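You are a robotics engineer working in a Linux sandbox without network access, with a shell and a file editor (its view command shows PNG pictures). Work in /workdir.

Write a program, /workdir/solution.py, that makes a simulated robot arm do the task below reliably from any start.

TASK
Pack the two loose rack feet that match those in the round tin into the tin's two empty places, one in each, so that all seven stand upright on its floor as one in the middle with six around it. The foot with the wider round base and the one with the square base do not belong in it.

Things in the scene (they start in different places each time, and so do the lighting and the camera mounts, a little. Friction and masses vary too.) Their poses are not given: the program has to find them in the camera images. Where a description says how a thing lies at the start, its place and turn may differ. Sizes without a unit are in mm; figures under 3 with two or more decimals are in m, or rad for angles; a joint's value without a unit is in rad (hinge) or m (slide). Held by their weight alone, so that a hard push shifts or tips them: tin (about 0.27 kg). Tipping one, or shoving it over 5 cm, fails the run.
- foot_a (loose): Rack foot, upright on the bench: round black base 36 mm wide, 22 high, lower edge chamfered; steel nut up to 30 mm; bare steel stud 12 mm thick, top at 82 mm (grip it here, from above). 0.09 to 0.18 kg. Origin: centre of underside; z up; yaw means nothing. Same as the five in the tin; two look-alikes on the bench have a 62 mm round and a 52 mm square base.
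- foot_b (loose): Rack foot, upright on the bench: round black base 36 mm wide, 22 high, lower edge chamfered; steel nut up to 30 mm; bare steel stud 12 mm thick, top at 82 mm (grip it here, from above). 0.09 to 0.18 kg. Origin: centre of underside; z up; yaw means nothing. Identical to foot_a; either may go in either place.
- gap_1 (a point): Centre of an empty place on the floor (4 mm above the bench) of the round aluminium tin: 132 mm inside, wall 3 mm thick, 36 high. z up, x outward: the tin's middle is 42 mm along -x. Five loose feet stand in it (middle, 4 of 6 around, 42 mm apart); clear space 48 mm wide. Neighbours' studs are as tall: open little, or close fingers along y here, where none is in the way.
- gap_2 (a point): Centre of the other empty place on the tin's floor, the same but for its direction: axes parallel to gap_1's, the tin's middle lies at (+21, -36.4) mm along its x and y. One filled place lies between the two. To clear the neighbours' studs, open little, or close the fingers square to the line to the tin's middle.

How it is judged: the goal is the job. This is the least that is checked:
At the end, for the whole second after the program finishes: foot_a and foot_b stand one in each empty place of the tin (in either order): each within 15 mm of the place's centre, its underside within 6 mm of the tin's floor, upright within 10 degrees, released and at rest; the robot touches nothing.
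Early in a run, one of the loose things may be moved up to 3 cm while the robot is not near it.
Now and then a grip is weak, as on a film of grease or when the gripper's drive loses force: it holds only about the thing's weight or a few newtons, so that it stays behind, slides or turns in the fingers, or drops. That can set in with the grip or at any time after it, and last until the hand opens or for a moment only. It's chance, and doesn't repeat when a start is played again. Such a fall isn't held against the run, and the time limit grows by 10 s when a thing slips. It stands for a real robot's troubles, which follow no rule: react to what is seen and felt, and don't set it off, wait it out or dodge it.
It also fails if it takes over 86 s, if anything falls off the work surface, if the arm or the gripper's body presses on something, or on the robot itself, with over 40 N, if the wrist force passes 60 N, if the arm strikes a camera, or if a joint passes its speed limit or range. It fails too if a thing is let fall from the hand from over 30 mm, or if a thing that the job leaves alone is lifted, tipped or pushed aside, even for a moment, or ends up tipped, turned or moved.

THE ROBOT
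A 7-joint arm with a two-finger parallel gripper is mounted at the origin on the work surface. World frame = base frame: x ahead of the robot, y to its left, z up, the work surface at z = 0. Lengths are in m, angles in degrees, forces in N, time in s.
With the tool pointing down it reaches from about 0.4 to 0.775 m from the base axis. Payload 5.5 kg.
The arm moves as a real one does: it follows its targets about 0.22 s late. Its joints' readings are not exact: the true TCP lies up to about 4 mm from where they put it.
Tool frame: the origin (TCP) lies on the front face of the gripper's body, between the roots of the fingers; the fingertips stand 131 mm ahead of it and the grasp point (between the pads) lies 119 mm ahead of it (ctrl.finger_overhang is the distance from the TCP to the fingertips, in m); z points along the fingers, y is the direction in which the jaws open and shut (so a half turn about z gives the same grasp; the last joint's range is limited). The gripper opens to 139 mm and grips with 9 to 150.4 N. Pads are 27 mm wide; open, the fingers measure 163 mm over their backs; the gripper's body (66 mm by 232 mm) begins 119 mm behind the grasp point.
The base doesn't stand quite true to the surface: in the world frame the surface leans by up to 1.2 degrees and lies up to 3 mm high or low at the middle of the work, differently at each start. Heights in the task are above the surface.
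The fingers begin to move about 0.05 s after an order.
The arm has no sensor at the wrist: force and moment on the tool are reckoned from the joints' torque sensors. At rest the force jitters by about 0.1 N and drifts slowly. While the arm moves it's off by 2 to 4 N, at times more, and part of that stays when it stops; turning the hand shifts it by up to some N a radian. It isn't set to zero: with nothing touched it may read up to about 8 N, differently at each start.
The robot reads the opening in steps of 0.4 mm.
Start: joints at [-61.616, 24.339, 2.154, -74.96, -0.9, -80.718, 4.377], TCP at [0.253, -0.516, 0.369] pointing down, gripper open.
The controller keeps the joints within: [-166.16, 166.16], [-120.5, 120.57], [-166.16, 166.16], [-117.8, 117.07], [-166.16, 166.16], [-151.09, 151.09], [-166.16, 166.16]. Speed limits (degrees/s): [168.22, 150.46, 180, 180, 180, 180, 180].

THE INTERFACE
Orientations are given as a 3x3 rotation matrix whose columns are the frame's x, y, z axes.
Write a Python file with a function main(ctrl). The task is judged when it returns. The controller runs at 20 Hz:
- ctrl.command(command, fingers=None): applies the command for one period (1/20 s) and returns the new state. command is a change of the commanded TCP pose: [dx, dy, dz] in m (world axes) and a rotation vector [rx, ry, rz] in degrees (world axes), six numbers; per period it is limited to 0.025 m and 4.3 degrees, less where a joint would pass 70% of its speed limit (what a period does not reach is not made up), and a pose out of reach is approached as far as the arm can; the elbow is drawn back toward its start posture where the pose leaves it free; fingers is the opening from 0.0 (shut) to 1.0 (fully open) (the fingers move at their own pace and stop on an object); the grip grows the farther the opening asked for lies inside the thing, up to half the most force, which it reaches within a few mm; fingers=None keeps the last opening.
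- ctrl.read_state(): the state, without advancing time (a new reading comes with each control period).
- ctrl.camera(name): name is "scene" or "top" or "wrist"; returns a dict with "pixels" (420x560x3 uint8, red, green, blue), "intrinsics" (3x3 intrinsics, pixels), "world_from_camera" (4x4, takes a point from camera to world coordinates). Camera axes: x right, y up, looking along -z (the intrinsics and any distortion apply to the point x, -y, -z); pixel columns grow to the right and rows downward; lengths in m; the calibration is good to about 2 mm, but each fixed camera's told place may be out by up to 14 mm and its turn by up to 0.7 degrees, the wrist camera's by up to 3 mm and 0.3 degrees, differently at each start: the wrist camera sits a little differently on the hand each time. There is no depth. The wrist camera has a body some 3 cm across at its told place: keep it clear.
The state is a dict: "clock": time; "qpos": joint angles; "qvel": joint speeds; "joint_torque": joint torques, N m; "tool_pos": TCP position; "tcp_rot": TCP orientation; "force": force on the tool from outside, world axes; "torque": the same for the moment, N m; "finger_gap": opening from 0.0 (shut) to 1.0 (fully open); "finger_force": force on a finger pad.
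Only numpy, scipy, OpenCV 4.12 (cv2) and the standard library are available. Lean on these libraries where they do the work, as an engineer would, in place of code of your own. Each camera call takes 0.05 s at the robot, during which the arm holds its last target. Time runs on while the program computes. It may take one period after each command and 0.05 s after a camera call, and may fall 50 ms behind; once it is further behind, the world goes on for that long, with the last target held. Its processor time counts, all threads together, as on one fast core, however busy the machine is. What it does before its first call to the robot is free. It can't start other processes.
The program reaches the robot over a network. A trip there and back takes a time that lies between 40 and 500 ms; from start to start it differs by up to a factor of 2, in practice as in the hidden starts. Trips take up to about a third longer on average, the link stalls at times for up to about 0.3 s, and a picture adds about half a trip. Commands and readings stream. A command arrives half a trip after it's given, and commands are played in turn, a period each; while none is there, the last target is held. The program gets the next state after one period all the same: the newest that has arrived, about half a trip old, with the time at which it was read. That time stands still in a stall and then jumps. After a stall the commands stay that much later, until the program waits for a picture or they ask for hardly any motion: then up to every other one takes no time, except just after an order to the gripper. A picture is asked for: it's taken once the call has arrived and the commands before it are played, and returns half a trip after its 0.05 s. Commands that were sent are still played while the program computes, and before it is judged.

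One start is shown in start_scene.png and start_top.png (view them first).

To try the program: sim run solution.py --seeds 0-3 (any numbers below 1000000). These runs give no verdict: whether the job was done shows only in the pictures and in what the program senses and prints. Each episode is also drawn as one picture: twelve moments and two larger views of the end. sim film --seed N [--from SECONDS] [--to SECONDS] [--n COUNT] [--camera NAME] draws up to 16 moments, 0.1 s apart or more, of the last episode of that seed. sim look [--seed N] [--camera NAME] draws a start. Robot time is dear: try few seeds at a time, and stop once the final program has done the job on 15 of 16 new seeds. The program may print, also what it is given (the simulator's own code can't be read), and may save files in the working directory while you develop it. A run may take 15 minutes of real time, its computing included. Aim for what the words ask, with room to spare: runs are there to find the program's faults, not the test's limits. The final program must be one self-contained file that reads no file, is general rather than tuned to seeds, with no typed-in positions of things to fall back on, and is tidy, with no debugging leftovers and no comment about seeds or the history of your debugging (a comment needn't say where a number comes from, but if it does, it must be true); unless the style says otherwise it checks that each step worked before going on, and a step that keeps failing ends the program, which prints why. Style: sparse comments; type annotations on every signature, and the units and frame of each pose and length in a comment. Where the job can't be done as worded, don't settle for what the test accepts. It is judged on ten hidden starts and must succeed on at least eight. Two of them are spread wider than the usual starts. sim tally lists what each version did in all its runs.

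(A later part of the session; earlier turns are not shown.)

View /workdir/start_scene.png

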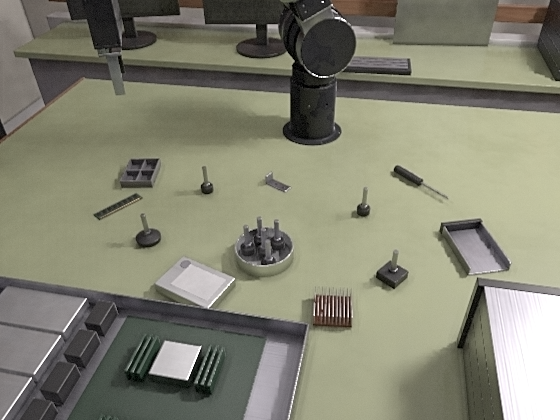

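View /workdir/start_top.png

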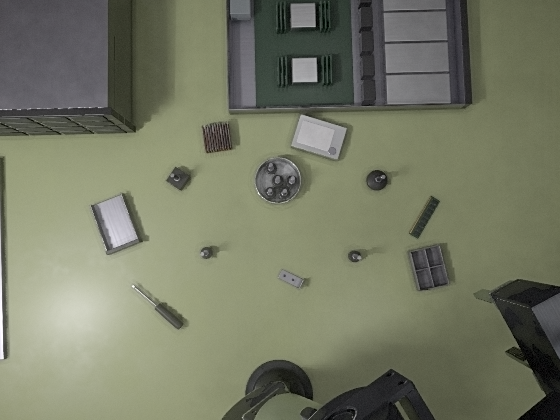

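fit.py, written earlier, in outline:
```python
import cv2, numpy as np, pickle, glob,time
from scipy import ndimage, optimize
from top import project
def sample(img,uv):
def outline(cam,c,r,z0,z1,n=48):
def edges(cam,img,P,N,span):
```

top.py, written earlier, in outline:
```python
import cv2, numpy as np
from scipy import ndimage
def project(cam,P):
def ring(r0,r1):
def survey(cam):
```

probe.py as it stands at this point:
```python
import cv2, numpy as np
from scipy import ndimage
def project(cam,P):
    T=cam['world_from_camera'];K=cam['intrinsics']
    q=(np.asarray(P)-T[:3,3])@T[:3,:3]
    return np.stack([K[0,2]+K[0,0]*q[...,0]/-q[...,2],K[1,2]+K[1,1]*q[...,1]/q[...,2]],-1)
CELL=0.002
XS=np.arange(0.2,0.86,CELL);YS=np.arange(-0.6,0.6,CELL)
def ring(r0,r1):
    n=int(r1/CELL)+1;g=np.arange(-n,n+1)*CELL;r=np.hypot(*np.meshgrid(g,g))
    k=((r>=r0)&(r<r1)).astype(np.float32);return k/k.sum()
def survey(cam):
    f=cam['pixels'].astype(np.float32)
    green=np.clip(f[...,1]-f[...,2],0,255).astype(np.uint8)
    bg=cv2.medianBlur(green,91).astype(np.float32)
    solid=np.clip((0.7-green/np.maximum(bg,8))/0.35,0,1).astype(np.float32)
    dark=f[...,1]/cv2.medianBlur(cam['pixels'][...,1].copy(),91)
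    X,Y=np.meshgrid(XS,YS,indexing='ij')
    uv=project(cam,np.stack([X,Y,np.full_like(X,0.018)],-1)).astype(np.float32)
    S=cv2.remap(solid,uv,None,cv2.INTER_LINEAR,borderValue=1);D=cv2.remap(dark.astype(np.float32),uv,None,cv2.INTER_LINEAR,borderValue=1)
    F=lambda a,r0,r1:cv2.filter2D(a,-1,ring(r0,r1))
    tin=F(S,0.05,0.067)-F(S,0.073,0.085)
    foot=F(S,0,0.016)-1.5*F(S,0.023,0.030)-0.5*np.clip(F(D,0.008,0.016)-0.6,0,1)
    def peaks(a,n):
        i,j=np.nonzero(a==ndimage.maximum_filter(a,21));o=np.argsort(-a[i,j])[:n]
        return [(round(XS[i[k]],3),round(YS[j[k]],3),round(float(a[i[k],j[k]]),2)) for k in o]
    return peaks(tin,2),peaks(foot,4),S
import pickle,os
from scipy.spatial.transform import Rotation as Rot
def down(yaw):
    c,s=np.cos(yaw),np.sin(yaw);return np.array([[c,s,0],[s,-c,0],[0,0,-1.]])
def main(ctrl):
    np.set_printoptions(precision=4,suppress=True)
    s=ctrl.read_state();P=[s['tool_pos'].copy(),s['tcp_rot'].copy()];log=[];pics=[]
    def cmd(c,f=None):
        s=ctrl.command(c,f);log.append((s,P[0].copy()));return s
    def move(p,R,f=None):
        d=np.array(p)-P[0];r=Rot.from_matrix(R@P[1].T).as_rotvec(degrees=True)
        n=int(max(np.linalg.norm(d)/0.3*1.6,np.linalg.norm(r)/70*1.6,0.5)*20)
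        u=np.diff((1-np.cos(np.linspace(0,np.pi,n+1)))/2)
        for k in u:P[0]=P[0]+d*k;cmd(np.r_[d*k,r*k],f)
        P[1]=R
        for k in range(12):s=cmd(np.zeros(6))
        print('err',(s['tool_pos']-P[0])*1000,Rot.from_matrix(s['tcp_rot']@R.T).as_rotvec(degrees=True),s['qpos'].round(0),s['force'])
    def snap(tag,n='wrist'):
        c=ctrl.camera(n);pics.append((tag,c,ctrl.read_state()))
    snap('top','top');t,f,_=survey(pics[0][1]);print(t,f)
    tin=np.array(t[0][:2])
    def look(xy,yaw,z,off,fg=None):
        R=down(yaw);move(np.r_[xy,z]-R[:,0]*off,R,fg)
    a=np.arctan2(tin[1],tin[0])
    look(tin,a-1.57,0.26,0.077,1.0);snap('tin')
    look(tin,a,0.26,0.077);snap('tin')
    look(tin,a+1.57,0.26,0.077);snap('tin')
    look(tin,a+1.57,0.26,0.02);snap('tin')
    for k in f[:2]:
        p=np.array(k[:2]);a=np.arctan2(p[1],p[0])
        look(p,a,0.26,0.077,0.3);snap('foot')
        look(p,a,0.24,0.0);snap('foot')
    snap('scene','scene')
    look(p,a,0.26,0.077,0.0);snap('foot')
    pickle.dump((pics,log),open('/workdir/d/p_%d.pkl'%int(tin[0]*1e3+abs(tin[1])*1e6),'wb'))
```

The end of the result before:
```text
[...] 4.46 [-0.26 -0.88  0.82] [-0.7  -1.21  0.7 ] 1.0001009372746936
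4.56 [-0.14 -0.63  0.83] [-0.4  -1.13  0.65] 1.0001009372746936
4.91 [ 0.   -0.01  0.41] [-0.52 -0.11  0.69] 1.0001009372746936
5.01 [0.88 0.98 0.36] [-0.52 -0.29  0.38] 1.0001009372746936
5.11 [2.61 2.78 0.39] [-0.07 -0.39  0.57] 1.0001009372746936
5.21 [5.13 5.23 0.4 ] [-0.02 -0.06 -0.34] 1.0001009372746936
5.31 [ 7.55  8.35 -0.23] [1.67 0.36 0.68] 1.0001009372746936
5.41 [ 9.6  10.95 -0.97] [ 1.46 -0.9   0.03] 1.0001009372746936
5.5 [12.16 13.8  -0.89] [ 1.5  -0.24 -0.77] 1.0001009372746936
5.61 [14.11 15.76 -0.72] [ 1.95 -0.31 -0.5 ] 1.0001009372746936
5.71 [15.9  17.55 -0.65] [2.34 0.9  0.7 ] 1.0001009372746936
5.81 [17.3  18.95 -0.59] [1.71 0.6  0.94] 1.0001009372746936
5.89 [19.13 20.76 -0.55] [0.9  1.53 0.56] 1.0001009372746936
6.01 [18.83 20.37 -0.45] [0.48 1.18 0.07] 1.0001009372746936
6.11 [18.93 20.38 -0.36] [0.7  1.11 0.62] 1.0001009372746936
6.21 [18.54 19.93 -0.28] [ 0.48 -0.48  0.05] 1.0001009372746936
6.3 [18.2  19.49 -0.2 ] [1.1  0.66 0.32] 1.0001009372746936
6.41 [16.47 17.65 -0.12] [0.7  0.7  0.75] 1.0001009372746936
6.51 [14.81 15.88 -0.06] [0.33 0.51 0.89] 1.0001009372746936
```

```bash
cd /workdir; sed -i '/^for f in sorted/,$d' fit.py; cat > fit2.py <<'E'
from fit import *
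from top import survey
def disc(rs,z,n=24):
    a=np.linspace(0,2*np.pi,n,endpoint=False)
    return np.concatenate([np.c_[r*np.cos(a),r*np.sin(a),0*a+z] for r in rs])
def score(cam,L,C):
    m=lambda P:sample(L,project(cam,C[...,None,:]+P)).mean(-1)
    return m(disc([.002,.005],.082,12)),m(disc([.005,.008],.030,12)),m(disc([.0125,.016],.022)),m(disc([.0195],.012)),m(disc([.007],.082,12))
Q=[];Pp=[]
for f in sorted(glob.glob('d/p_*')):
    pics,log=pickle.load(open(f,'rb'));print(f)
    Q+=[s['qpos'] for s,p in log];Pp+=[s['tool_pos'] for s,p in log]
    t,ft,_=survey(pics[0][1])
    for tag,cam,s in pics[1:5]:
        px=cam['pixels'].astype(np.float32);L=np.log(px[...,1]+10)
        c,dr,_=fit(cam,px[...,1]-px[...,2],np.r_[t[0][:2],0.],0.069,0.036,0.036);c=c/1e3;c[2]=dr/69*.334+.004
        a=np.radians(np.arange(0,360,.25));C=c+.042*np.c_[np.cos(a),np.sin(a),0*a]
        st,nut,an,out,so=score(cam,L,C);S=st+nut-2*an+0.5*(out-an)+0.5*(st-so)
        tot=sum(np.roll(S,-240*k)*w for k,w in enumerate([-0,1,-0,1,1,1]))
        k=tot.argmax();print('yaw',k/4,np.array([S[(k+240*j)%1440] for j in range(6)]),end=' ')
        g=np.arange(-4,4.1,.25)/1e3;G=np.stack([*np.meshgrid(g,g),np.zeros((33,33))],-1).reshape(-1,3)
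        for p in [c]+[C[(k+240*j)%1440] for j in (1,3,4,5)]:
            st,nut,an,out,so=score(cam,L,p+G);S=st+nut-2*an+0.5*(out-an)+0.5*(st-so);print(G[S.argmax()][:2]*1e3,end='')
        print()
Q=np.radians(Q);Pp=np.array(Pp);m=(abs(Q[:,2])<.06);Q=Q[m];Pp=Pp[m]
r=np.hypot(Pp[:,0],Pp[:,1]);a=Q[:,1];b=Q[:,1]-Q[:,3]
A=np.c_[np.sin(a),np.cos(a),np.sin(b),np.cos(b),0*a];B=np.c_[np.cos(a),-np.sin(a),np.cos(b),-np.sin(b),0*a+1]
x=np.linalg.lstsq(np.r_[A,B],np.r_[r,Pp[:,2]],rcond=None)[0];print(x*1e3,abs(np.r_[A,B]@x-np.r_[r,Pp[:,2]]).max())
for a in np.radians([5,10,14,18,22]):
    b=a+np.radians(117.5);print(np.r_[np.sin(a),np.cos(a),np.sin(b),np.cos(b),0]@x,np.r_[np.cos(a),-np.sin(a),np.cos(b),-np.sin(b),1]@x)
E
python3 fit2.py
```

```text
d/p_56586.pkl
yaw 209.25 [-0.1   1.61  0.13  1.56  1.63  1.39] [0.5 0. ][ 0.25 -0.25][ 0.25 -0.25][0.25 0.  ][0.   0.25]
yaw 209.0 [-0.15  1.52  0.15  1.66  1.78  1.45] [0.25 0.25][0.5 0. ][0.5 0. ][0.25 0.25][-0.25  0.  ]
yaw 209.0 [-0.19  1.5   0.18  1.56  1.69  1.53] [0.25 0.  ][0.25 0.  ][0.5 0.5][0.75 0.75][0.   0.25]
yaw 209.25 [-0.26  1.25 -0.19  1.33  2.03  1.32] [0.25 0.  ][0. 0.][ 0.5  -0.25][0. 0.][-0.5  -0.25]
d/p_70506.pkl
yaw 212.75 [-0.01  2.05  0.2   1.51  1.38  1.48] [0.   0.25][-0.25 -0.25][1.75 2.  ][-0.25  0.  ][ 0.25 -0.25]
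yaw 212.75 [0.02 2.25 0.21 1.68 1.42 1.39] [0.25 0.  ][ 0.   -0.25][-0.5  0. ][-0.5  1. ][-3.   1.5]
yaw 213.0 [-0.01  1.87  0.24  1.62  1.68  1.6 ] [0.5  1.25][-0.25 -1.5 ][1.75 1.25][0.   0.25][0. 0.]
yaw 212.75 [-0.22  1.7   0.25  1.55  1.7   1.5 ] [ 0.  -0.5][ 0. -1.][-0.75 -0.25][-2.   -1.25][ 0.5 -0.5]
d/p_8604.pkl
yaw 29.75 [-0.2   1.37  0.17  1.67  1.78  1.73] [ 0.75 -0.25][-0.5   3.75][-2.25 -0.75][-1.75 -1.5 ][-0.75 -0.25]
yaw 29.0 [-0.23  1.43  0.23  1.82  1.82  1.95] [ 0.75 -0.25][-0.5   3.25][-1.5  -1.25][-1.   -1.75][-0.25  0.  ]
yaw 29.0 [-0.14  1.25  0.18  1.87  1.86  1.9 ] [0.75 0.25][-1.25  0.5 ][-0.25  0.  ][-0.75 -0.25][-0.5   0.25]
yaw 29.0 [-0.11  1.93  0.22  1.5   1.48  1.35] [-1. -1.][0.5  0.25][ 0.25 -0.25][ 0.   -0.25][-0.75 -0.5 ]
[459.33   4.7  385.38   1.89  18.02] 0.007242459698183712
0.3687224510690504 0.2665410446250553
0.38897899180079787 0.23345908518621766
0.4030594130680197 0.20580049462118205
0.4151761693901646 0.17722707845621377
0.42527022914840334 0.1478780435026789
```

```bash
cd /workdir; cat > fk.py <<'E'
import numpy as np,pickle,glob
from scipy.spatial.transform import Rotation as R
from scipy.optimize import least_squares
np.set_printoptions(precision=3,suppress=True,linewidth=160)
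L=sum([pickle.load(open(f,'rb'))[1] for f in glob.glob('d/p_*')],[])[::5]
Q=np.radians([s['qpos'] for s,p in L]);P=np.array([s['tool_pos'] for s,p in L]);RR=np.array([s['tcp_rot'] for s,p in L])
def frames(Q,sg):
    M=R.identity(len(Q));out=[]
    for i,(a,s) in enumerate(zip('zyzyzyz',sg)):
        M=M*R.from_euler(a,s*Q[:,i]);out.append(M.as_matrix())
    return out
import itertools
best=min(((np.std(np.einsum('nji,njk->nik',frames(Q,sg)[-1],RR),0).max(),sg) for sg in itertools.product([1],[1],[1,-1],[1,-1],[1,-1],[1,-1],[1,-1])));print(best)
sg=best[1]
def A(Q):
    F=frames(Q,sg);return np.concatenate([np.tile(np.eye(3)[:,2:],(len(Q),1,1))]+[F[i][:,:,[0,2]] for i in (2,4,6)],2)
a=A(Q).reshape(-1,7);x=np.linalg.lstsq(a,P.ravel(),rcond=None)[0];print(x,abs(a@x-P.ravel()).max())
for q2 in (5,10,14,18,22,26):
    print(A(np.radians([[0,q2,0,-117.8,0,q2+117.8-180,0]]))[0]@x)
E
python3 fk.py
```

```text
(np.float64(2.2110967612022609e-16), (1, 1, 1, -1, 1, -1, 1))
[-2.055  0.002  0.484 -0.014  0.375  0.002 -2.03 ] 0.06305163135556552
[0.364 0.    0.266]
[0.388 0.    0.233]
[0.405 0.    0.205]
[0.42  0.    0.176]
[0.433 0.    0.146]
[0.444 0.    0.115]
```

```bash
cd /workdir; sed -i 's/\[F\[i\]\[:,:,\[0,2\]\] for i in (2,4,6)\]/[F[i] for i in range(7)]/; s/reshape(-1,7)/reshape(-1,22)/; s/rcond=None/rcond=1e-9/' fk.py; python3 fk.py
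```

```text
(np.float64(2.2110967612022609e-16), (1, 1, 1, -1, 1, -1, 1))
[ 0.162 -0.     0.05   0.162 -0.     0.05   0.233  0.    -0.038  0.233 -0.    -0.038  0.191  0.    -0.03   0.191 -0.    -0.03   0.158  0.    -0.     0.158] 6.106226635438361e-16
[ 0.362 -0.037  0.265]
[ 0.383 -0.037  0.232]
[ 0.398 -0.037  0.205]
[ 0.411 -0.037  0.177]
[ 0.422 -0.037  0.147]
[ 0.431 -0.037  0.118]
```

```bash
cd /workdir; cat > solution.py <<'E'
"""Pack the two matching rack feet into the two empty places of the round tin.

Lengths are in m, angles in rad and poses in the world frame, unless a comment says otherwise.
The place of a foot or of the tin is the centre of its underside.
"""
from __future__ import annotations

from dataclasses import dataclass
from typing import Any, Callable, Optional

import cv2
import numpy as np
from scipy import ndimage, optimize, sparse
from scipy.sparse import csgraph
from scipy.spatial.transform import Rotation

Array = np.ndarray
UP = np.array([0.0, 0.0, 1.0])
PERIOD = 0.05  # s

# Sizes in m; heights are above the thing's own underside.
BASE_TOP, NUT_TOP, STUD_TOP, STUD_WIDTH = 0.022, 0.030, 0.082, 0.012
BASE_OUTLINE = 0.0172  # radius of the dark outline as the wrist camera sees it
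TIN_RADIUS, TIN_RIM, TIN_FLOOR, PITCH = 0.069, 0.036, 0.004, 0.042
FILLED, EMPTY = (1, 3, 4, 5), (0, 2)  # places round the tin, in steps of 60 degrees

# The hand, in m. It is steered by its "sole": the point of the tool's z axis where
# the underside of a held foot lies.
JAW_SPAN, JAW_OPEN, JAW_RELEASE = 0.139, 0.034, 0.024
TIP_ABOVE_SOLE = 0.042
CAMERA_AHEAD = 0.077  # along the tool's x axis
LOOK_HEIGHT, CARRY_LOW, CARRY_HIGH = 0.085, 0.046, 0.100  # of the sole, above the bench
HAND_ROW = 222  # px: the hand shows in the wrist picture below this row

# Map of the bench: cell size and cell centres, m, world.
CELL = 0.002
GRID = np.stack(np.meshgrid(np.arange(0.15, 0.88, CELL), np.arange(-0.66, 0.66, CELL),
                            indexing="ij"), axis=-1)


class Failure(Exception):
    """The job can't be carried on."""


def heading(angle: float | Array) -> Array:
    """Level unit vector(s), world."""
    return np.stack([np.cos(angle), np.sin(angle), np.zeros_like(angle)], axis=-1)


def bearing(point: Array) -> float:
    return float(np.arctan2(point[1], point[0]))


def apart(a: Array, b: Array) -> Array:
    """Level distance, m."""
    return np.linalg.norm(a[..., :2] - b[..., :2], axis=-1)


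def circles(radii: list[float], height: float, count: int = 24) -> Array:
    """Points on level circles about the origin, m."""
    round_ = heading(np.linspace(0, 2 * np.pi, count, endpoint=False))
    return np.concatenate([r * round_ + height * UP for r in radii])


# ---------------------------------------------------------------- vision

class View:
    """A picture and its camera's pose (world); `shift` (m, world) corrects the told place."""

    def __init__(self, shot: dict[str, Any], shift: Array, rows: int) -> None:
        pixels = shot["pixels"].astype(np.float32)
        self.light = pixels[..., 1]
        self.green = pixels[..., 1] - pixels[..., 2]
        self.intrinsics = shot["intrinsics"]
        self.axes = shot["world_from_camera"][:3, :3]
        self.eye = shot["world_from_camera"][:3, 3] + shift
        self.rows = rows

    def project(self, points: Array) -> Array:
        """World points (m) to pixels."""
        local = (points - self.eye) @ self.axes * [1, -1, -1]
        return (local / local[..., 2:] @ self.intrinsics.T)[..., :2]

    def sample(self, image: Array, points: Array) -> Array:
        uv = self.project(points)
        return ndimage.map_coordinates(image, [uv[..., 1], uv[..., 0]], order=1, mode="nearest")

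    def sees(self, points: Array) -> Array:
        uv = self.project(points)
        return np.all((uv >= 0) & (uv < [self.light.shape[1] - 1, self.rows - 1]), axis=-1)

    def solid_map(self, bench: float, local: bool) -> tuple[Array, Array]:
        """For each map cell: how little it looks like bare bench (0 to 1), and if it is in view."""
        if local:
            usual = cv2.medianBlur(self.green.clip(0, 255).astype(np.uint8), 91)
        else:
            usual = np.percentile(self.green[:self.rows], 60)
        solid = np.clip((0.7 - self.green / np.maximum(usual, 8)) / 0.35, 0, 1).astype(np.float32)
        cells = np.dstack([GRID, np.full(GRID.shape[:2], bench + 0.018)])
        uv = self.project(cells).astype(np.float32)
        return cv2.remap(solid, uv, None, cv2.INTER_LINEAR, borderValue=1), self.sees(cells)


def ring_mean(image: Array, inner: float, outer: float) -> Array:
    """Mean of a map over the ring between two radii (m) round each cell."""
    steps = np.arange(-int(outer / CELL), int(outer / CELL) + 1) * CELL
    radius = np.hypot(*np.meshgrid(steps, steps))
    kernel = ((radius >= inner) & (radius < outer)).astype(np.float32)
    return cv2.filter2D(image, -1, kernel / kernel.sum())


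def peaks(score: Array, least: float) -> list[Array]:
    """Local maxima of a map, best first, as places (m, world) at z = 0."""
    score = score.copy()
    found = []
    while score.max() > least and len(found) < 6:
        best = GRID[np.unravel_index(score.argmax(), score.shape)]
        score[apart(GRID, best) < 0.03] = -np.inf
        found.append(np.append(best, 0.0))
    return found


def tin_spots(solid: Array) -> list[Array]:
    return peaks(ring_mean(solid, 0.050, 0.067) - ring_mean(solid, 0.073, 0.085), 0.6)


def foot_spots(solid: Array) -> list[Array]:
    """Round patches of a matching base's size; the look-alikes fill the outer ring."""
    return peaks(ring_mean(solid, 0, 0.016) - 1.5 * ring_mean(solid, 0.023, 0.030), 0.6)


def edge_points(view: View, image: Array, outline: Array, normals: Array, span: float) -> Array:
    """Where the image rises most within `span` (m) along each normal of an outline (m, world)."""
    steps = np.arange(-span, span + 1e-6, 0.00025)
    lines = outline[:, None] + steps[:, None] * normals[:, None]
    rise = ndimage.gaussian_filter1d(view.sample(image, lines), 2.5, axis=1, order=1)
    return lines[np.arange(len(lines)), rise.argmax(axis=1)]


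def fit_round(views: list[View], place: Array, is_tin: bool, free: int = 3) -> tuple[Array, Array, float]:
    """Fit the tin's rim or an upright base's outline, starting from `place` (m, world).

    `free` is 2 for x and y, 3 for z too, and 5 for the camera's level offset on the hand too.
    Gives the place, that offset (m, camera frame) and the share of the outline that fits.
    """
    radius, low, high = (TIN_RADIUS, TIN_RIM, TIN_RIM) if is_tin else (BASE_OUTLINE, 0.004, BASE_TOP)
    normals = circles([1.0], 0.0, 96)
    known = np.append(place, [0.0, 0.0])

    def misses(values: Array, edges: list[tuple[Array, Array, Array]]) -> Array:
        values = np.append(values, known[free:])
        out = []
        for view, (rays, heights) in zip(views, edges):
            eye = view.eye + view.axes[:, :2] @ values[3:] * [1, 1, 0]
            hits = eye + rays * ((values[2] + heights - eye[2]) / rays[:, 2])[:, None]
            out.append(apart(hits, values) - radius)
        return np.concatenate(out)

    for span in (0.010 if is_tin else 0.005, 0.004, 0.002):
        edges = []
        for view in views:
            centre = known[:3] - view.axes[:, :2] @ known[3:] * [1, 1, 0]
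            outline = centre + radius * normals
            heights = np.where(np.sum((outline - view.eye) * normals, axis=1) > 0, high, low)
            outline[:, 2] += heights
            seen = view.sees(outline)
            points = edge_points(view, view.green if is_tin else view.light,
                                 outline[seen], normals[seen], span)
            edges.append((points - view.eye, heights[seen]))
        if sum(len(rays) for rays, _ in edges) < 20:
            return place, np.zeros(2), 0.0
        fit = optimize.least_squares(lambda mm: 1e3 * misses(mm / 1e3, edges), 1e3 * known[:free],
                                     loss="cauchy", f_scale=0.5)
        known[:free] = fit.x / 1e3
    return known[:3], known[3:], float(np.mean(np.abs(fit.fun) < 0.7))


def foot_contrast(view: View, places: Array) -> Array:
    """How well a bright stud and nut on a dark base show at places (m, world)."""
    image = np.log(view.light + 10)
    stud, beside_stud, nut, base, beside_base = (
        view.sample(image, places[..., None, :] + points).mean(axis=-1)
        for points in (circles([0.002, 0.005], STUD_TOP, 12), circles([0.007], STUD_TOP, 12),
                       circles([0.005, 0.008], NUT_TOP, 12), circles([0.0125, 0.016], BASE_TOP),
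                       circles([0.0195], BASE_TOP / 2)))
    return stud + nut - 2 * base + 0.5 * (stud - beside_stud + beside_base - base)


@dataclass
class Tin:
    place: Array  # m, world
    turn: float  # rad, world: direction from the middle to place 0

    def outward(self, slot: int) -> float:
        return self.turn + slot * np.pi / 3

    def slot(self, slot: int) -> Array:
        """Centre of a place on the tin's floor, m, world."""
        return self.place + PITCH * heading(self.outward(slot)) + TIN_FLOOR * UP

    def studs(self) -> Array:
        """Places of the middle foot and of the six round it, m, world."""
        return np.array([self.place + TIN_FLOOR * UP] + [self.slot(k) for k in range(6)])


def fit_turn(views: list[View], place: Array) -> float:
    """The turn (rad, world) of the tin at `place` that best explains its four outer feet."""
    angles = np.radians(np.arange(0, 360, 0.5))
    ring = place + PITCH * heading(angles) + TIN_FLOOR * UP
    contrast = sum(foot_contrast(view, ring) for view in views)
    return float(angles[sum(np.roll(contrast, -120 * slot) for slot in FILLED).argmax()])


def base_in_hand(view: View, sole: Array) -> tuple[Array, float]:
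    """Offset (m, world) of the held base from `sole`, taken as level, and the share that fits."""
    place, _, share = fit_round([view], sole, is_tin=False, free=2)
    return place - sole, share


# ---------------------------------------------------------------- route

def low_route(solid: Array, start: Array, tin: Tin, slot: int) -> Optional[Array]:
    """A way over bare bench from `start` to just outside the tin by a place (m, world), if any."""
    blocked = (solid > 0.5) & (apart(GRID, start) > 0.028) & (apart(GRID, tin.place) > TIN_RADIUS + 0.008)
    blocked = cv2.morphologyEx(blocked.astype(np.uint8), cv2.MORPH_OPEN, np.ones((3, 3), np.uint8))
    room = cv2.distanceTransform(1 - blocked, cv2.DIST_L2, 5)[::4, ::4] * CELL
    cells = GRID[::4, ::4]
    from_wall = apart(cells, tin.place) - TIN_RADIUS
    room = np.minimum(room, from_wall)
    reach = np.linalg.norm(cells, axis=-1)
    free = ((room > 0.026) | (apart(cells, start) < 0.012)) & (reach > 0.36) & (reach < 0.79)
    cost = 1 + (0.045 / np.maximum(room, 0.01)) ** 3

    index = np.arange(free.size).reshape(free.shape)
    links = [(index[:-1], index[1:], 1), (index[:, :-1], index[:, 1:], 1),
             (index[:-1, :-1], index[1:, 1:], 2 ** 0.5), (index[:-1, 1:], index[1:, :-1], 2 ** 0.5)]
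    a, b = (np.concatenate([link[k].ravel() for link in links]) for k in (0, 1))
    length = np.concatenate([np.full(link[0].size, link[2]) for link in links])
    usable = free.flat[a] & free.flat[b]
    weight = length * (cost.flat[a] + cost.flat[b]) / 2
    graph = sparse.csr_matrix((weight[usable], (a[usable], b[usable])), shape=(free.size,) * 2)
    total, before = csgraph.dijkstra(graph, directed=False, indices=apart(cells, start).argmin(),
                                     return_predecessors=True)

    # The way in must be near enough to radial to clear the neighbours' studs.
    gap = tin.slot(slot)
    radial = (cells - gap[:2]) @ heading(tin.outward(slot))[:2] / (apart(cells, gap) + 1e-9)
    door = (radial > np.cos(np.radians(40))) & (from_wall < 0.040) & (room > 0.027)
    total = np.where(door, total.reshape(free.shape) + 100 * (1 - radial) + 3 * cost, np.inf)
    if not np.isfinite(total.min()):
        return None
    chain = [total.argmin()]
    while before[chain[-1]] >= 0:
        chain.append(before[chain[-1]])
    way = cells.reshape(-1, 2)[chain[::-1]]
    way = np.vstack([start[:2], ndimage.gaussian_filter1d(way, 2, axis=0, mode="nearest"), way[-1]])
    return np.column_stack([way, np.linspace(start[2], tin.place[2], len(way))])


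# ---------------------------------------------------------------- arm

class Arm:
    """Steers the sole (m, world) and the yaw of the tool's x axis (rad, world)."""

    def __init__(self, ctrl: Any) -> None:
        self.ctrl = ctrl
        self.state = ctrl.read_state()
        self.length = ctrl.finger_overhang + TIP_ABOVE_SOLE  # m, TCP to sole
        self.sent = self.state["tool_pos"].copy(), self.state["tcp_rot"].copy()
        self.sole = self.read_sole()
        self.yaw = bearing(self.state["tcp_rot"][:, 0])
        self.fingers = 1.0

    def read_sole(self) -> Array:
        return self.state["tool_pos"] + self.length * self.state["tcp_rot"][:, 2]

    def gap(self) -> float:
        """Opening of the jaws, m."""
        return self.state["finger_gap"] * JAW_SPAN

    def pose(self) -> tuple[Array, Array]:
        """TCP pose (m, world) that is aimed at; near the ends of its reach the hand leans a little."""
        reach = np.hypot(*self.sole[:2])
        nearest = 0.42 - 0.5 * np.clip(self.sole[2], 0, 0.1)
        lean = (np.clip(reach, nearest, 0.765) - reach) / 0.48
        upright = np.column_stack([heading(self.yaw), heading(self.yaw - np.pi / 2), -UP])
        axes = Rotation.from_rotvec(lean * heading(bearing(self.sole) + np.pi / 2)).as_matrix() @ upright
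        return self.sole - self.length * axes[:, 2], axes

    def step(self, count: int = 1) -> None:
        for _ in range(count):
            tcp, axes = self.pose()
            turn = Rotation.from_matrix(axes @ self.sent[1].T).as_rotvec(degrees=True)
            self.state = self.ctrl.command(np.append(tcp - self.sent[0], turn), self.fingers)
            self.sent = tcp, axes

    def follow(self, way: Array, yaw: float, speed: float,
               stop: Optional[Callable[[], bool]] = None) -> bool:
        """Move through the points `way` (m, world) at up to `speed` (m/s); False if `stop` fired."""
        way = np.vstack([self.sole, way])
        run = np.append(0, np.cumsum(np.linalg.norm(np.diff(way, axis=0), axis=1) + 1e-9))
        count = int(max(run[-1] / speed, abs(yaw - self.yaw) / 1.7) / PERIOD) + 1
        pace = np.convolve(np.ones(count), np.hanning(min(count, 9) + 3)[1:-1])
        first_yaw = self.yaw
        for share in np.cumsum(pace) / pace.sum():
            self.sole = np.array([np.interp(share * run[-1], run, axis) for axis in way.T])
            self.yaw = first_yaw + share * (yaw - first_yaw)
            self.step()
            if stop and stop():
                return False
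        return self.settle(stop)

    def settle(self, stop: Optional[Callable[[], bool]] = None) -> bool:
        """Wait for the arm to catch up and stand still; False if `stop` fired."""
        since = self.state["clock"]
        for _ in range(40):
            self.step()
            if stop and stop():
                return False
            waited = self.state["clock"] - since
            there = np.linalg.norm(self.read_sole() - self.sole) < 0.002
            if np.abs(self.state["qvel"]).max() < 0.5 and waited > (0.3 if there else 1.0):
                break
        return True

    def trim(self) -> None:
        """Take out what the readings show to be left of the pose error."""
        for _ in range(3):
            if apart(self.read_sole(), self.sole) < 0.0006 and abs(self.read_sole()[2] - self.sole[2]) < 0.002:
                return
            tcp, axes = self.pose()
            far = np.linalg.norm(self.read_sole() - self.sole) > 0.003
            if far:
                self.sent = self.state["tool_pos"].copy(), self.state["tcp_rot"].copy()
            else:
                self.sent = tcp + self.read_sole() - self.sole, axes
            self.settle()
        if np.linalg.norm(self.read_sole() - self.sole) > 0.003:
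            raise Failure(f"the arm can't reach {self.sole.round(3)}")

    def move(self, sole: Array, yaw: Optional[float] = None, speed: float = 0.35,
             stop: Optional[Callable[[], bool]] = None) -> bool:
        return self.follow(sole[None], self.yaw if yaw is None else yaw, speed, stop)

    def rise(self, height: float, speed: float = 0.15) -> None:
        """Straight up to `height` (m, world), if below it."""
        if self.sole[2] < height - 0.003:
            self.move(np.append(self.sole[:2], height), speed=speed)

    def halt(self) -> None:
        """Draw the target back to where the arm was last seen."""
        back = self.read_sole()
        while np.linalg.norm(back - self.sole) > 1e-6:
            way = back - self.sole
            self.sole = self.sole + way * min(1.0, 0.008 / np.linalg.norm(way))
            self.step()
        self.settle()

    def lower(self, height: float, speed: float, limit: float) -> bool:
        """Straight down to `height` (m, world); True if held up by over `limit` (N) on the way."""
        rest = self.state["force"][2]
        if self.move(np.append(self.sole[:2], height), speed=speed,
                     stop=lambda: self.state["force"][2] - rest > limit):
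            return False
        self.halt()
        return True

    def jaws(self, gap: float) -> None:
        """Order an opening (m) and wait until the fingers have reached it or hold something."""
        self.fingers = gap / JAW_SPAN
        since = self.state["clock"]
        for _ in range(50):
            self.step()
            gripping = gap == 0 and self.state["finger_force"] > 30
            if gripping or abs(self.gap() - gap) < 0.001 or self.state["clock"] - since > 1.2:
                break
        self.step(2)


# ---------------------------------------------------------------- the job

class Job:
    def __init__(self, ctrl: Any) -> None:
        self.ctrl = ctrl
        self.arm = Arm(ctrl)
        self.camera_offset = np.zeros(2)  # m, camera frame
        self.solid = np.ones(GRID.shape[:2], np.float32)
        self.slant = np.full(GRID.shape[:2], np.inf)  # m from the camera that mapped each cell
        self.tin = Tin(np.zeros(3), 0.0)
        self.spots: list[Array] = []  # m, world: where loose feet are thought to be

    def note(self, text: str) -> None:
        print(f"{self.arm.state['clock']:5.1f} s  {text}")

    def wrist_view(self, rows: int = HAND_ROW) -> View:
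        shot = self.ctrl.camera("wrist")
        return View(shot, shot["world_from_camera"][:3, :2] @ self.camera_offset * [1, 1, 0], rows)

    def look_at(self, place: Array, yaw: float) -> View:
        """A wrist picture from straight above `place` (m, world)."""
        height = place[2] + LOOK_HEIGHT
        self.arm.rise(height - 0.015)
        self.arm.move(np.append((place - CAMERA_AHEAD * heading(yaw))[:2], height), yaw, speed=0.45)
        return self.wrist_view()

    def add_to_map(self, view: View) -> Array:
        """Keep for each cell the steepest of the fresh views; gives this view's own map."""
        solid, seen = view.solid_map(self.tin.place[2], local=False)
        slant = apart(GRID, view.eye)
        better = seen & (slant < self.slant + 0.05)
        self.solid[better], self.slant[better] = solid[better], slant[better]
        return np.where(seen, solid, 0.3).astype(np.float32)

    def survey(self) -> None:
        """Find the things from overhead, then measure the tin and the wrist camera's offset."""
        top = View(self.ctrl.camera("top"), np.zeros(3), 420)
        solid, _ = top.solid_map(0.0, local=True)
        self.arm.fingers = JAW_OPEN / JAW_SPAN
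        for rough in tin_spots(solid):
            views = [self.look_at(rough, bearing(rough) - 1.4)]
            near = [p for p in tin_spots(self.add_to_map(views[0])) if apart(p, rough) < 0.06]
            if not near:
                continue
            views.append(self.look_at(near[0], bearing(rough) + 1.4))
            place, offset, share = fit_round(views, near[0], is_tin=True, free=5)
            if share > 0.6:
                break
        else:
            raise Failure("the tin was not found")
        self.camera_offset = offset
        for view in views:
            view.eye = view.eye + view.axes[:, :2] @ offset * [1, 1, 0]
        self.tin = Tin(place, fit_turn(views, place))
        self.note(f"tin {place * 1e3} turn {np.degrees(self.tin.turn):.1f} offset {offset * 1e3} share {share:.2f} "
                  f"{[foot_contrast(v, self.tin.studs()).round(2) for v in views]}")

        error = (place - rough) * [1, 1, 0]  # m, world: of the overhead camera
        top.eye = top.eye + error
        self.solid, _ = top.solid_map(place[2], local=True)
        self.slant[:] = 0.25
        self.spots = [p + place[2] * UP for p in foot_spots(self.solid)]
        for view in views:
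            self.add_to_map(view)

    def find_foot(self, rough: Array) -> Optional[Array]:
        """Measure the upright matching foot near `rough` (m, world) and stop above it."""
        yaw = bearing(rough)
        first = self.look_at(rough, yaw)
        for spot in sorted(foot_spots(self.add_to_map(first)), key=lambda p: apart(p, rough)):
            if apart(spot, rough) > 0.06:
                break
            place, _, share = fit_round([first], spot + rough[2] * UP, is_tin=False, free=2)
            self.note(f"foot {place * 1e3} share {share:.2f} contrast {foot_contrast(first, place):.2f}")
            if share < 0.6:
                continue
            self.arm.move(place + 0.065 * UP, yaw)
            place, _, share = fit_round([first, self.wrist_view(rows=245)], place, is_tin=False)
            self.note(f"foot {place * 1e3} share {share:.2f}")
            if share > 0.5:
                return place
        return None

    def holding(self) -> bool:
        return abs(self.arm.gap() - STUD_WIDTH) < 0.004

    def grip_check(self) -> tuple[Array, float]:
        """Apparent offset of the held base (m, tool frame) and the share of its outline that fits."""
        view = self.wrist_view(rows=220)
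        sole = self.arm.read_sole()
        offset, share = base_in_hand(view, sole)
        offset = offset @ self.arm.state["tcp_rot"]
        self.note(f"in hand {offset * 1e3} share {share:.2f} gap {self.arm.gap() * 1e3:.1f} f {self.arm.state['finger_force']:.0f}")
        return offset, share

    def pack(self, foot: Array, slot: int) -> None:
        arm, tin = self.arm, self.tin
        gap = tin.slot(slot)
        route = low_route(self.solid, foot, tin, slot)
        self.note(f"route {None if route is None else len(route)}")
        arm.move(np.append(foot[:2], foot[2] + 0.05))
        arm.trim()
        if arm.lower(foot[2], 0.08, 10):
            raise Failure("blocked")
        arm.jaws(0.0)
        self.grip_check()
        yaw = bearing(gap) + (tin.outward(slot) - bearing(gap) + np.pi / 2) % np.pi - np.pi / 2
        height = CARRY_HIGH if route is None else CARRY_LOW
        arm.rise(foot[2] + height, 0.08)
        self.grip_check()
        if route is not None:
            arm.follow(route + height * UP, yaw, 0.16)
            self.grip_check()
        arm.move(np.append(gap[:2], tin.place[2] + height), yaw, 0.12)
        arm.trim()
        self.grip_check()
        touched = arm.lower(gap[2] + 0.006, 0.04, 7) or arm.lower(gap[2] - 0.006, 0.01, 4)
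        self.note(f"touched {touched} at {(arm.read_sole() - gap) * 1e3}")
        self.grip_check()
        arm.jaws(JAW_RELEASE)
        arm.rise(tin.place[2] + LOOK_HEIGHT)
        arm.fingers = JAW_OPEN / JAW_SPAN
        view = self.look_at(tin.place, arm.yaw)
        place, _, share = fit_round([view], tin.place, is_tin=True, free=2)
        self.note(f"tin moved {(place - tin.place) * 1e3} {foot_contrast(view, tin.studs()).round(2)}")

    def run(self) -> None:
        self.survey()
        for slot, rough in zip(EMPTY, self.spots):
            foot = self.find_foot(rough)
            if foot is None:
                raise Failure("no foot")
            self.pack(foot, slot)


def main(ctrl: Any) -> None:
    try:
        Job(ctrl).run()
    except Failure as failure:
        print(f"Stopped: {failure}")
E
cat > mkdev.py <<'E'
import sys
src=open('solution.py').read().replace('def main(ctrl: Any)','def real_main(ctrl: Any)')
src+='''

import pickle,time
np.set_printoptions(precision=2,suppress=True,linewidth=200)
class Rec:
    def __init__(s,c): s.c=c;s.finger_overhang=c.finger_overhang;s.pics=[];s.log=[]
    def read_state(s): return s.c.read_state()
    def camera(s,n):
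        r=s.c.camera(n);s.pics.append((n,r,s.c.read_state()));return r
    def command(s,c,f=None):
        r=s.c.command(c,f);s.log.append((r,np.array(c),f));return r
'''+(open(sys.argv[1]).read() if len(sys.argv)>1 else '')+'''
def main(ctrl):
    r=Rec(ctrl)
    try: real_main(r)
    finally:
        n='/workdir/d/r_%d.pkl'%int(r.pics[0][1]['pixels'].sum()%100000)
        pickle.dump((r.pics,r.log),open(n,'wb'));print(n)
'''
open('dev.py','w').write(src)
E
python3 mkdev.py; sim run dev.py --seeds 2-3
```

```text
seed 2: stopped at 26.67 s: the force at the wrist passed 60 N (26.67 s, 0.44 s of it while the program computed)
  peaks (forces smoothed over 0.04 s; joint_speed as a share of its limit): {'wrist_N': 60.5, 'joint_speed': 0.62}
  printed:
      8.5 s  tin [496.79 -65.57  -3.4 ] turn 213.0 offset [-1.86  2.93] share 0.98 [array([2.12, 0.03, 1.98, 0.22, 1.54, 1.38, 1.26], dtype=float32), array([ 2.29, -0.04,  2.12,  0.25,  1.76,  1.57,  1.44], dtype=float32)]
     10.9 s  foot [620.13 208.13  -3.4 ] share 0.95 contrast 2.10
     12.3 s  foot [620.12 208.12   1.75] share 0.73
     12.3 s  route 51
     15.2 s  in hand [-0.01 -0.66 -0.  ] share 0.83 gap 10.6 f 75
     17.0 s  in hand [-0.24 -0.92 -0.  ] share 0.96 gap 10.6 f 75
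     21.2 s  in hand [ 0.   -0.49 -0.  ] share 1.00 gap 10.6 f 75
     23.1 s  in hand [-0.46 -0.24 -0.  ] share 0.73 gap 10.6 f 75
    /workdir/d/r_27561.pkl
seed 3: ran (62.63 s, 0.51 s of it while the program computed)
  peaks (forces smoothed over 0.04 s; joint_speed as a share of its limit): {'wrist_N': 39.56, 'joint_speed': 0.5}
  printed:
      8.7 s  tin [601.33  21.3   -0.64] turn 29.0 offset [-0.36  0.9 ] share 0.98 [array([ 1.92, -0.2 ,  1.4 ,  0.23,  1.66,  1.55,  1.87], dtype=float32), array([ 2.08, -0.14,  1.57,  0.1 ,  1.67,  1.58,  2.12], dtype=float32)]
     12.7 s  foot [ 593.64 -223.27   -0.64] share 0.99 contrast 2.08
     15.5 s  foot [ 593.67 -223.12   -2.23] share 0.84
     15.5 s  route 38
     19.7 s  in hand [ 0.33 -0.33  0.  ] share 0.79 gap 10.6 f 75
     21.4 s  in hand [ 0.04 -0.32 -0.  ] share 0.96 gap 10.6 f 75
     26.2 s  in hand [-0.22 -0.26 -0.  ] share 0.96 gap 10.6 f 75
     29.5 s  in hand [-3.36 -1.06 -0.01] share 0.90 gap 10.6 f 75
     33.0 s  touched True at [ 0.22 -0.09  1.37]
     33.0 s  in hand [ 0.27 -5.79 -0.  ] share 0.69 gap 10.6 f 75
     36.5 s  tin moved [ 0.04 -0.    0.  ] [1.91 1.79 1.71 0.21 1.78 1.74 1.91]
     40.1 s  foot [516.22 410.41  -0.64] share 0.94 contrast 1.95
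     41.6 s  foot [516.13 410.37   1.35] share 0.83
     41.6 s  route 45
     44.5 s  in hand [ 0.01 -0.14 -0.  ] share 0.96 gap 10.6 f 75
     46.2 s  in hand [-0.25 -0.41 -0.  ] share 0.96 gap 10.6 f 75
     51.2 s  in hand [-0.2  -0.23 -0.  ] share 0.93 gap 10.6 f 75
     54.4 s  in hand [-1.24  2.08 -0.  ] share 0.64 gap 10.6 f 75
     57.9 s  touched True at [ 0.25 -0.56  0.99]
     57.9 s  in hand [0. 0. 0.] share 0.00 gap 10.6 f 75
     61.0 s  tin moved [ 0.03 -0.02  0.  ] [2.02 1.53 1.43 1.69 1.71 1.86 1.66]
    /workdir/d/r_4432.pkl
seed 2 drawn, picture: /workdir/pics/film_6_2.png
seed 3 drawn, picture: /workdir/pics/film_6_3.png
2 run
```

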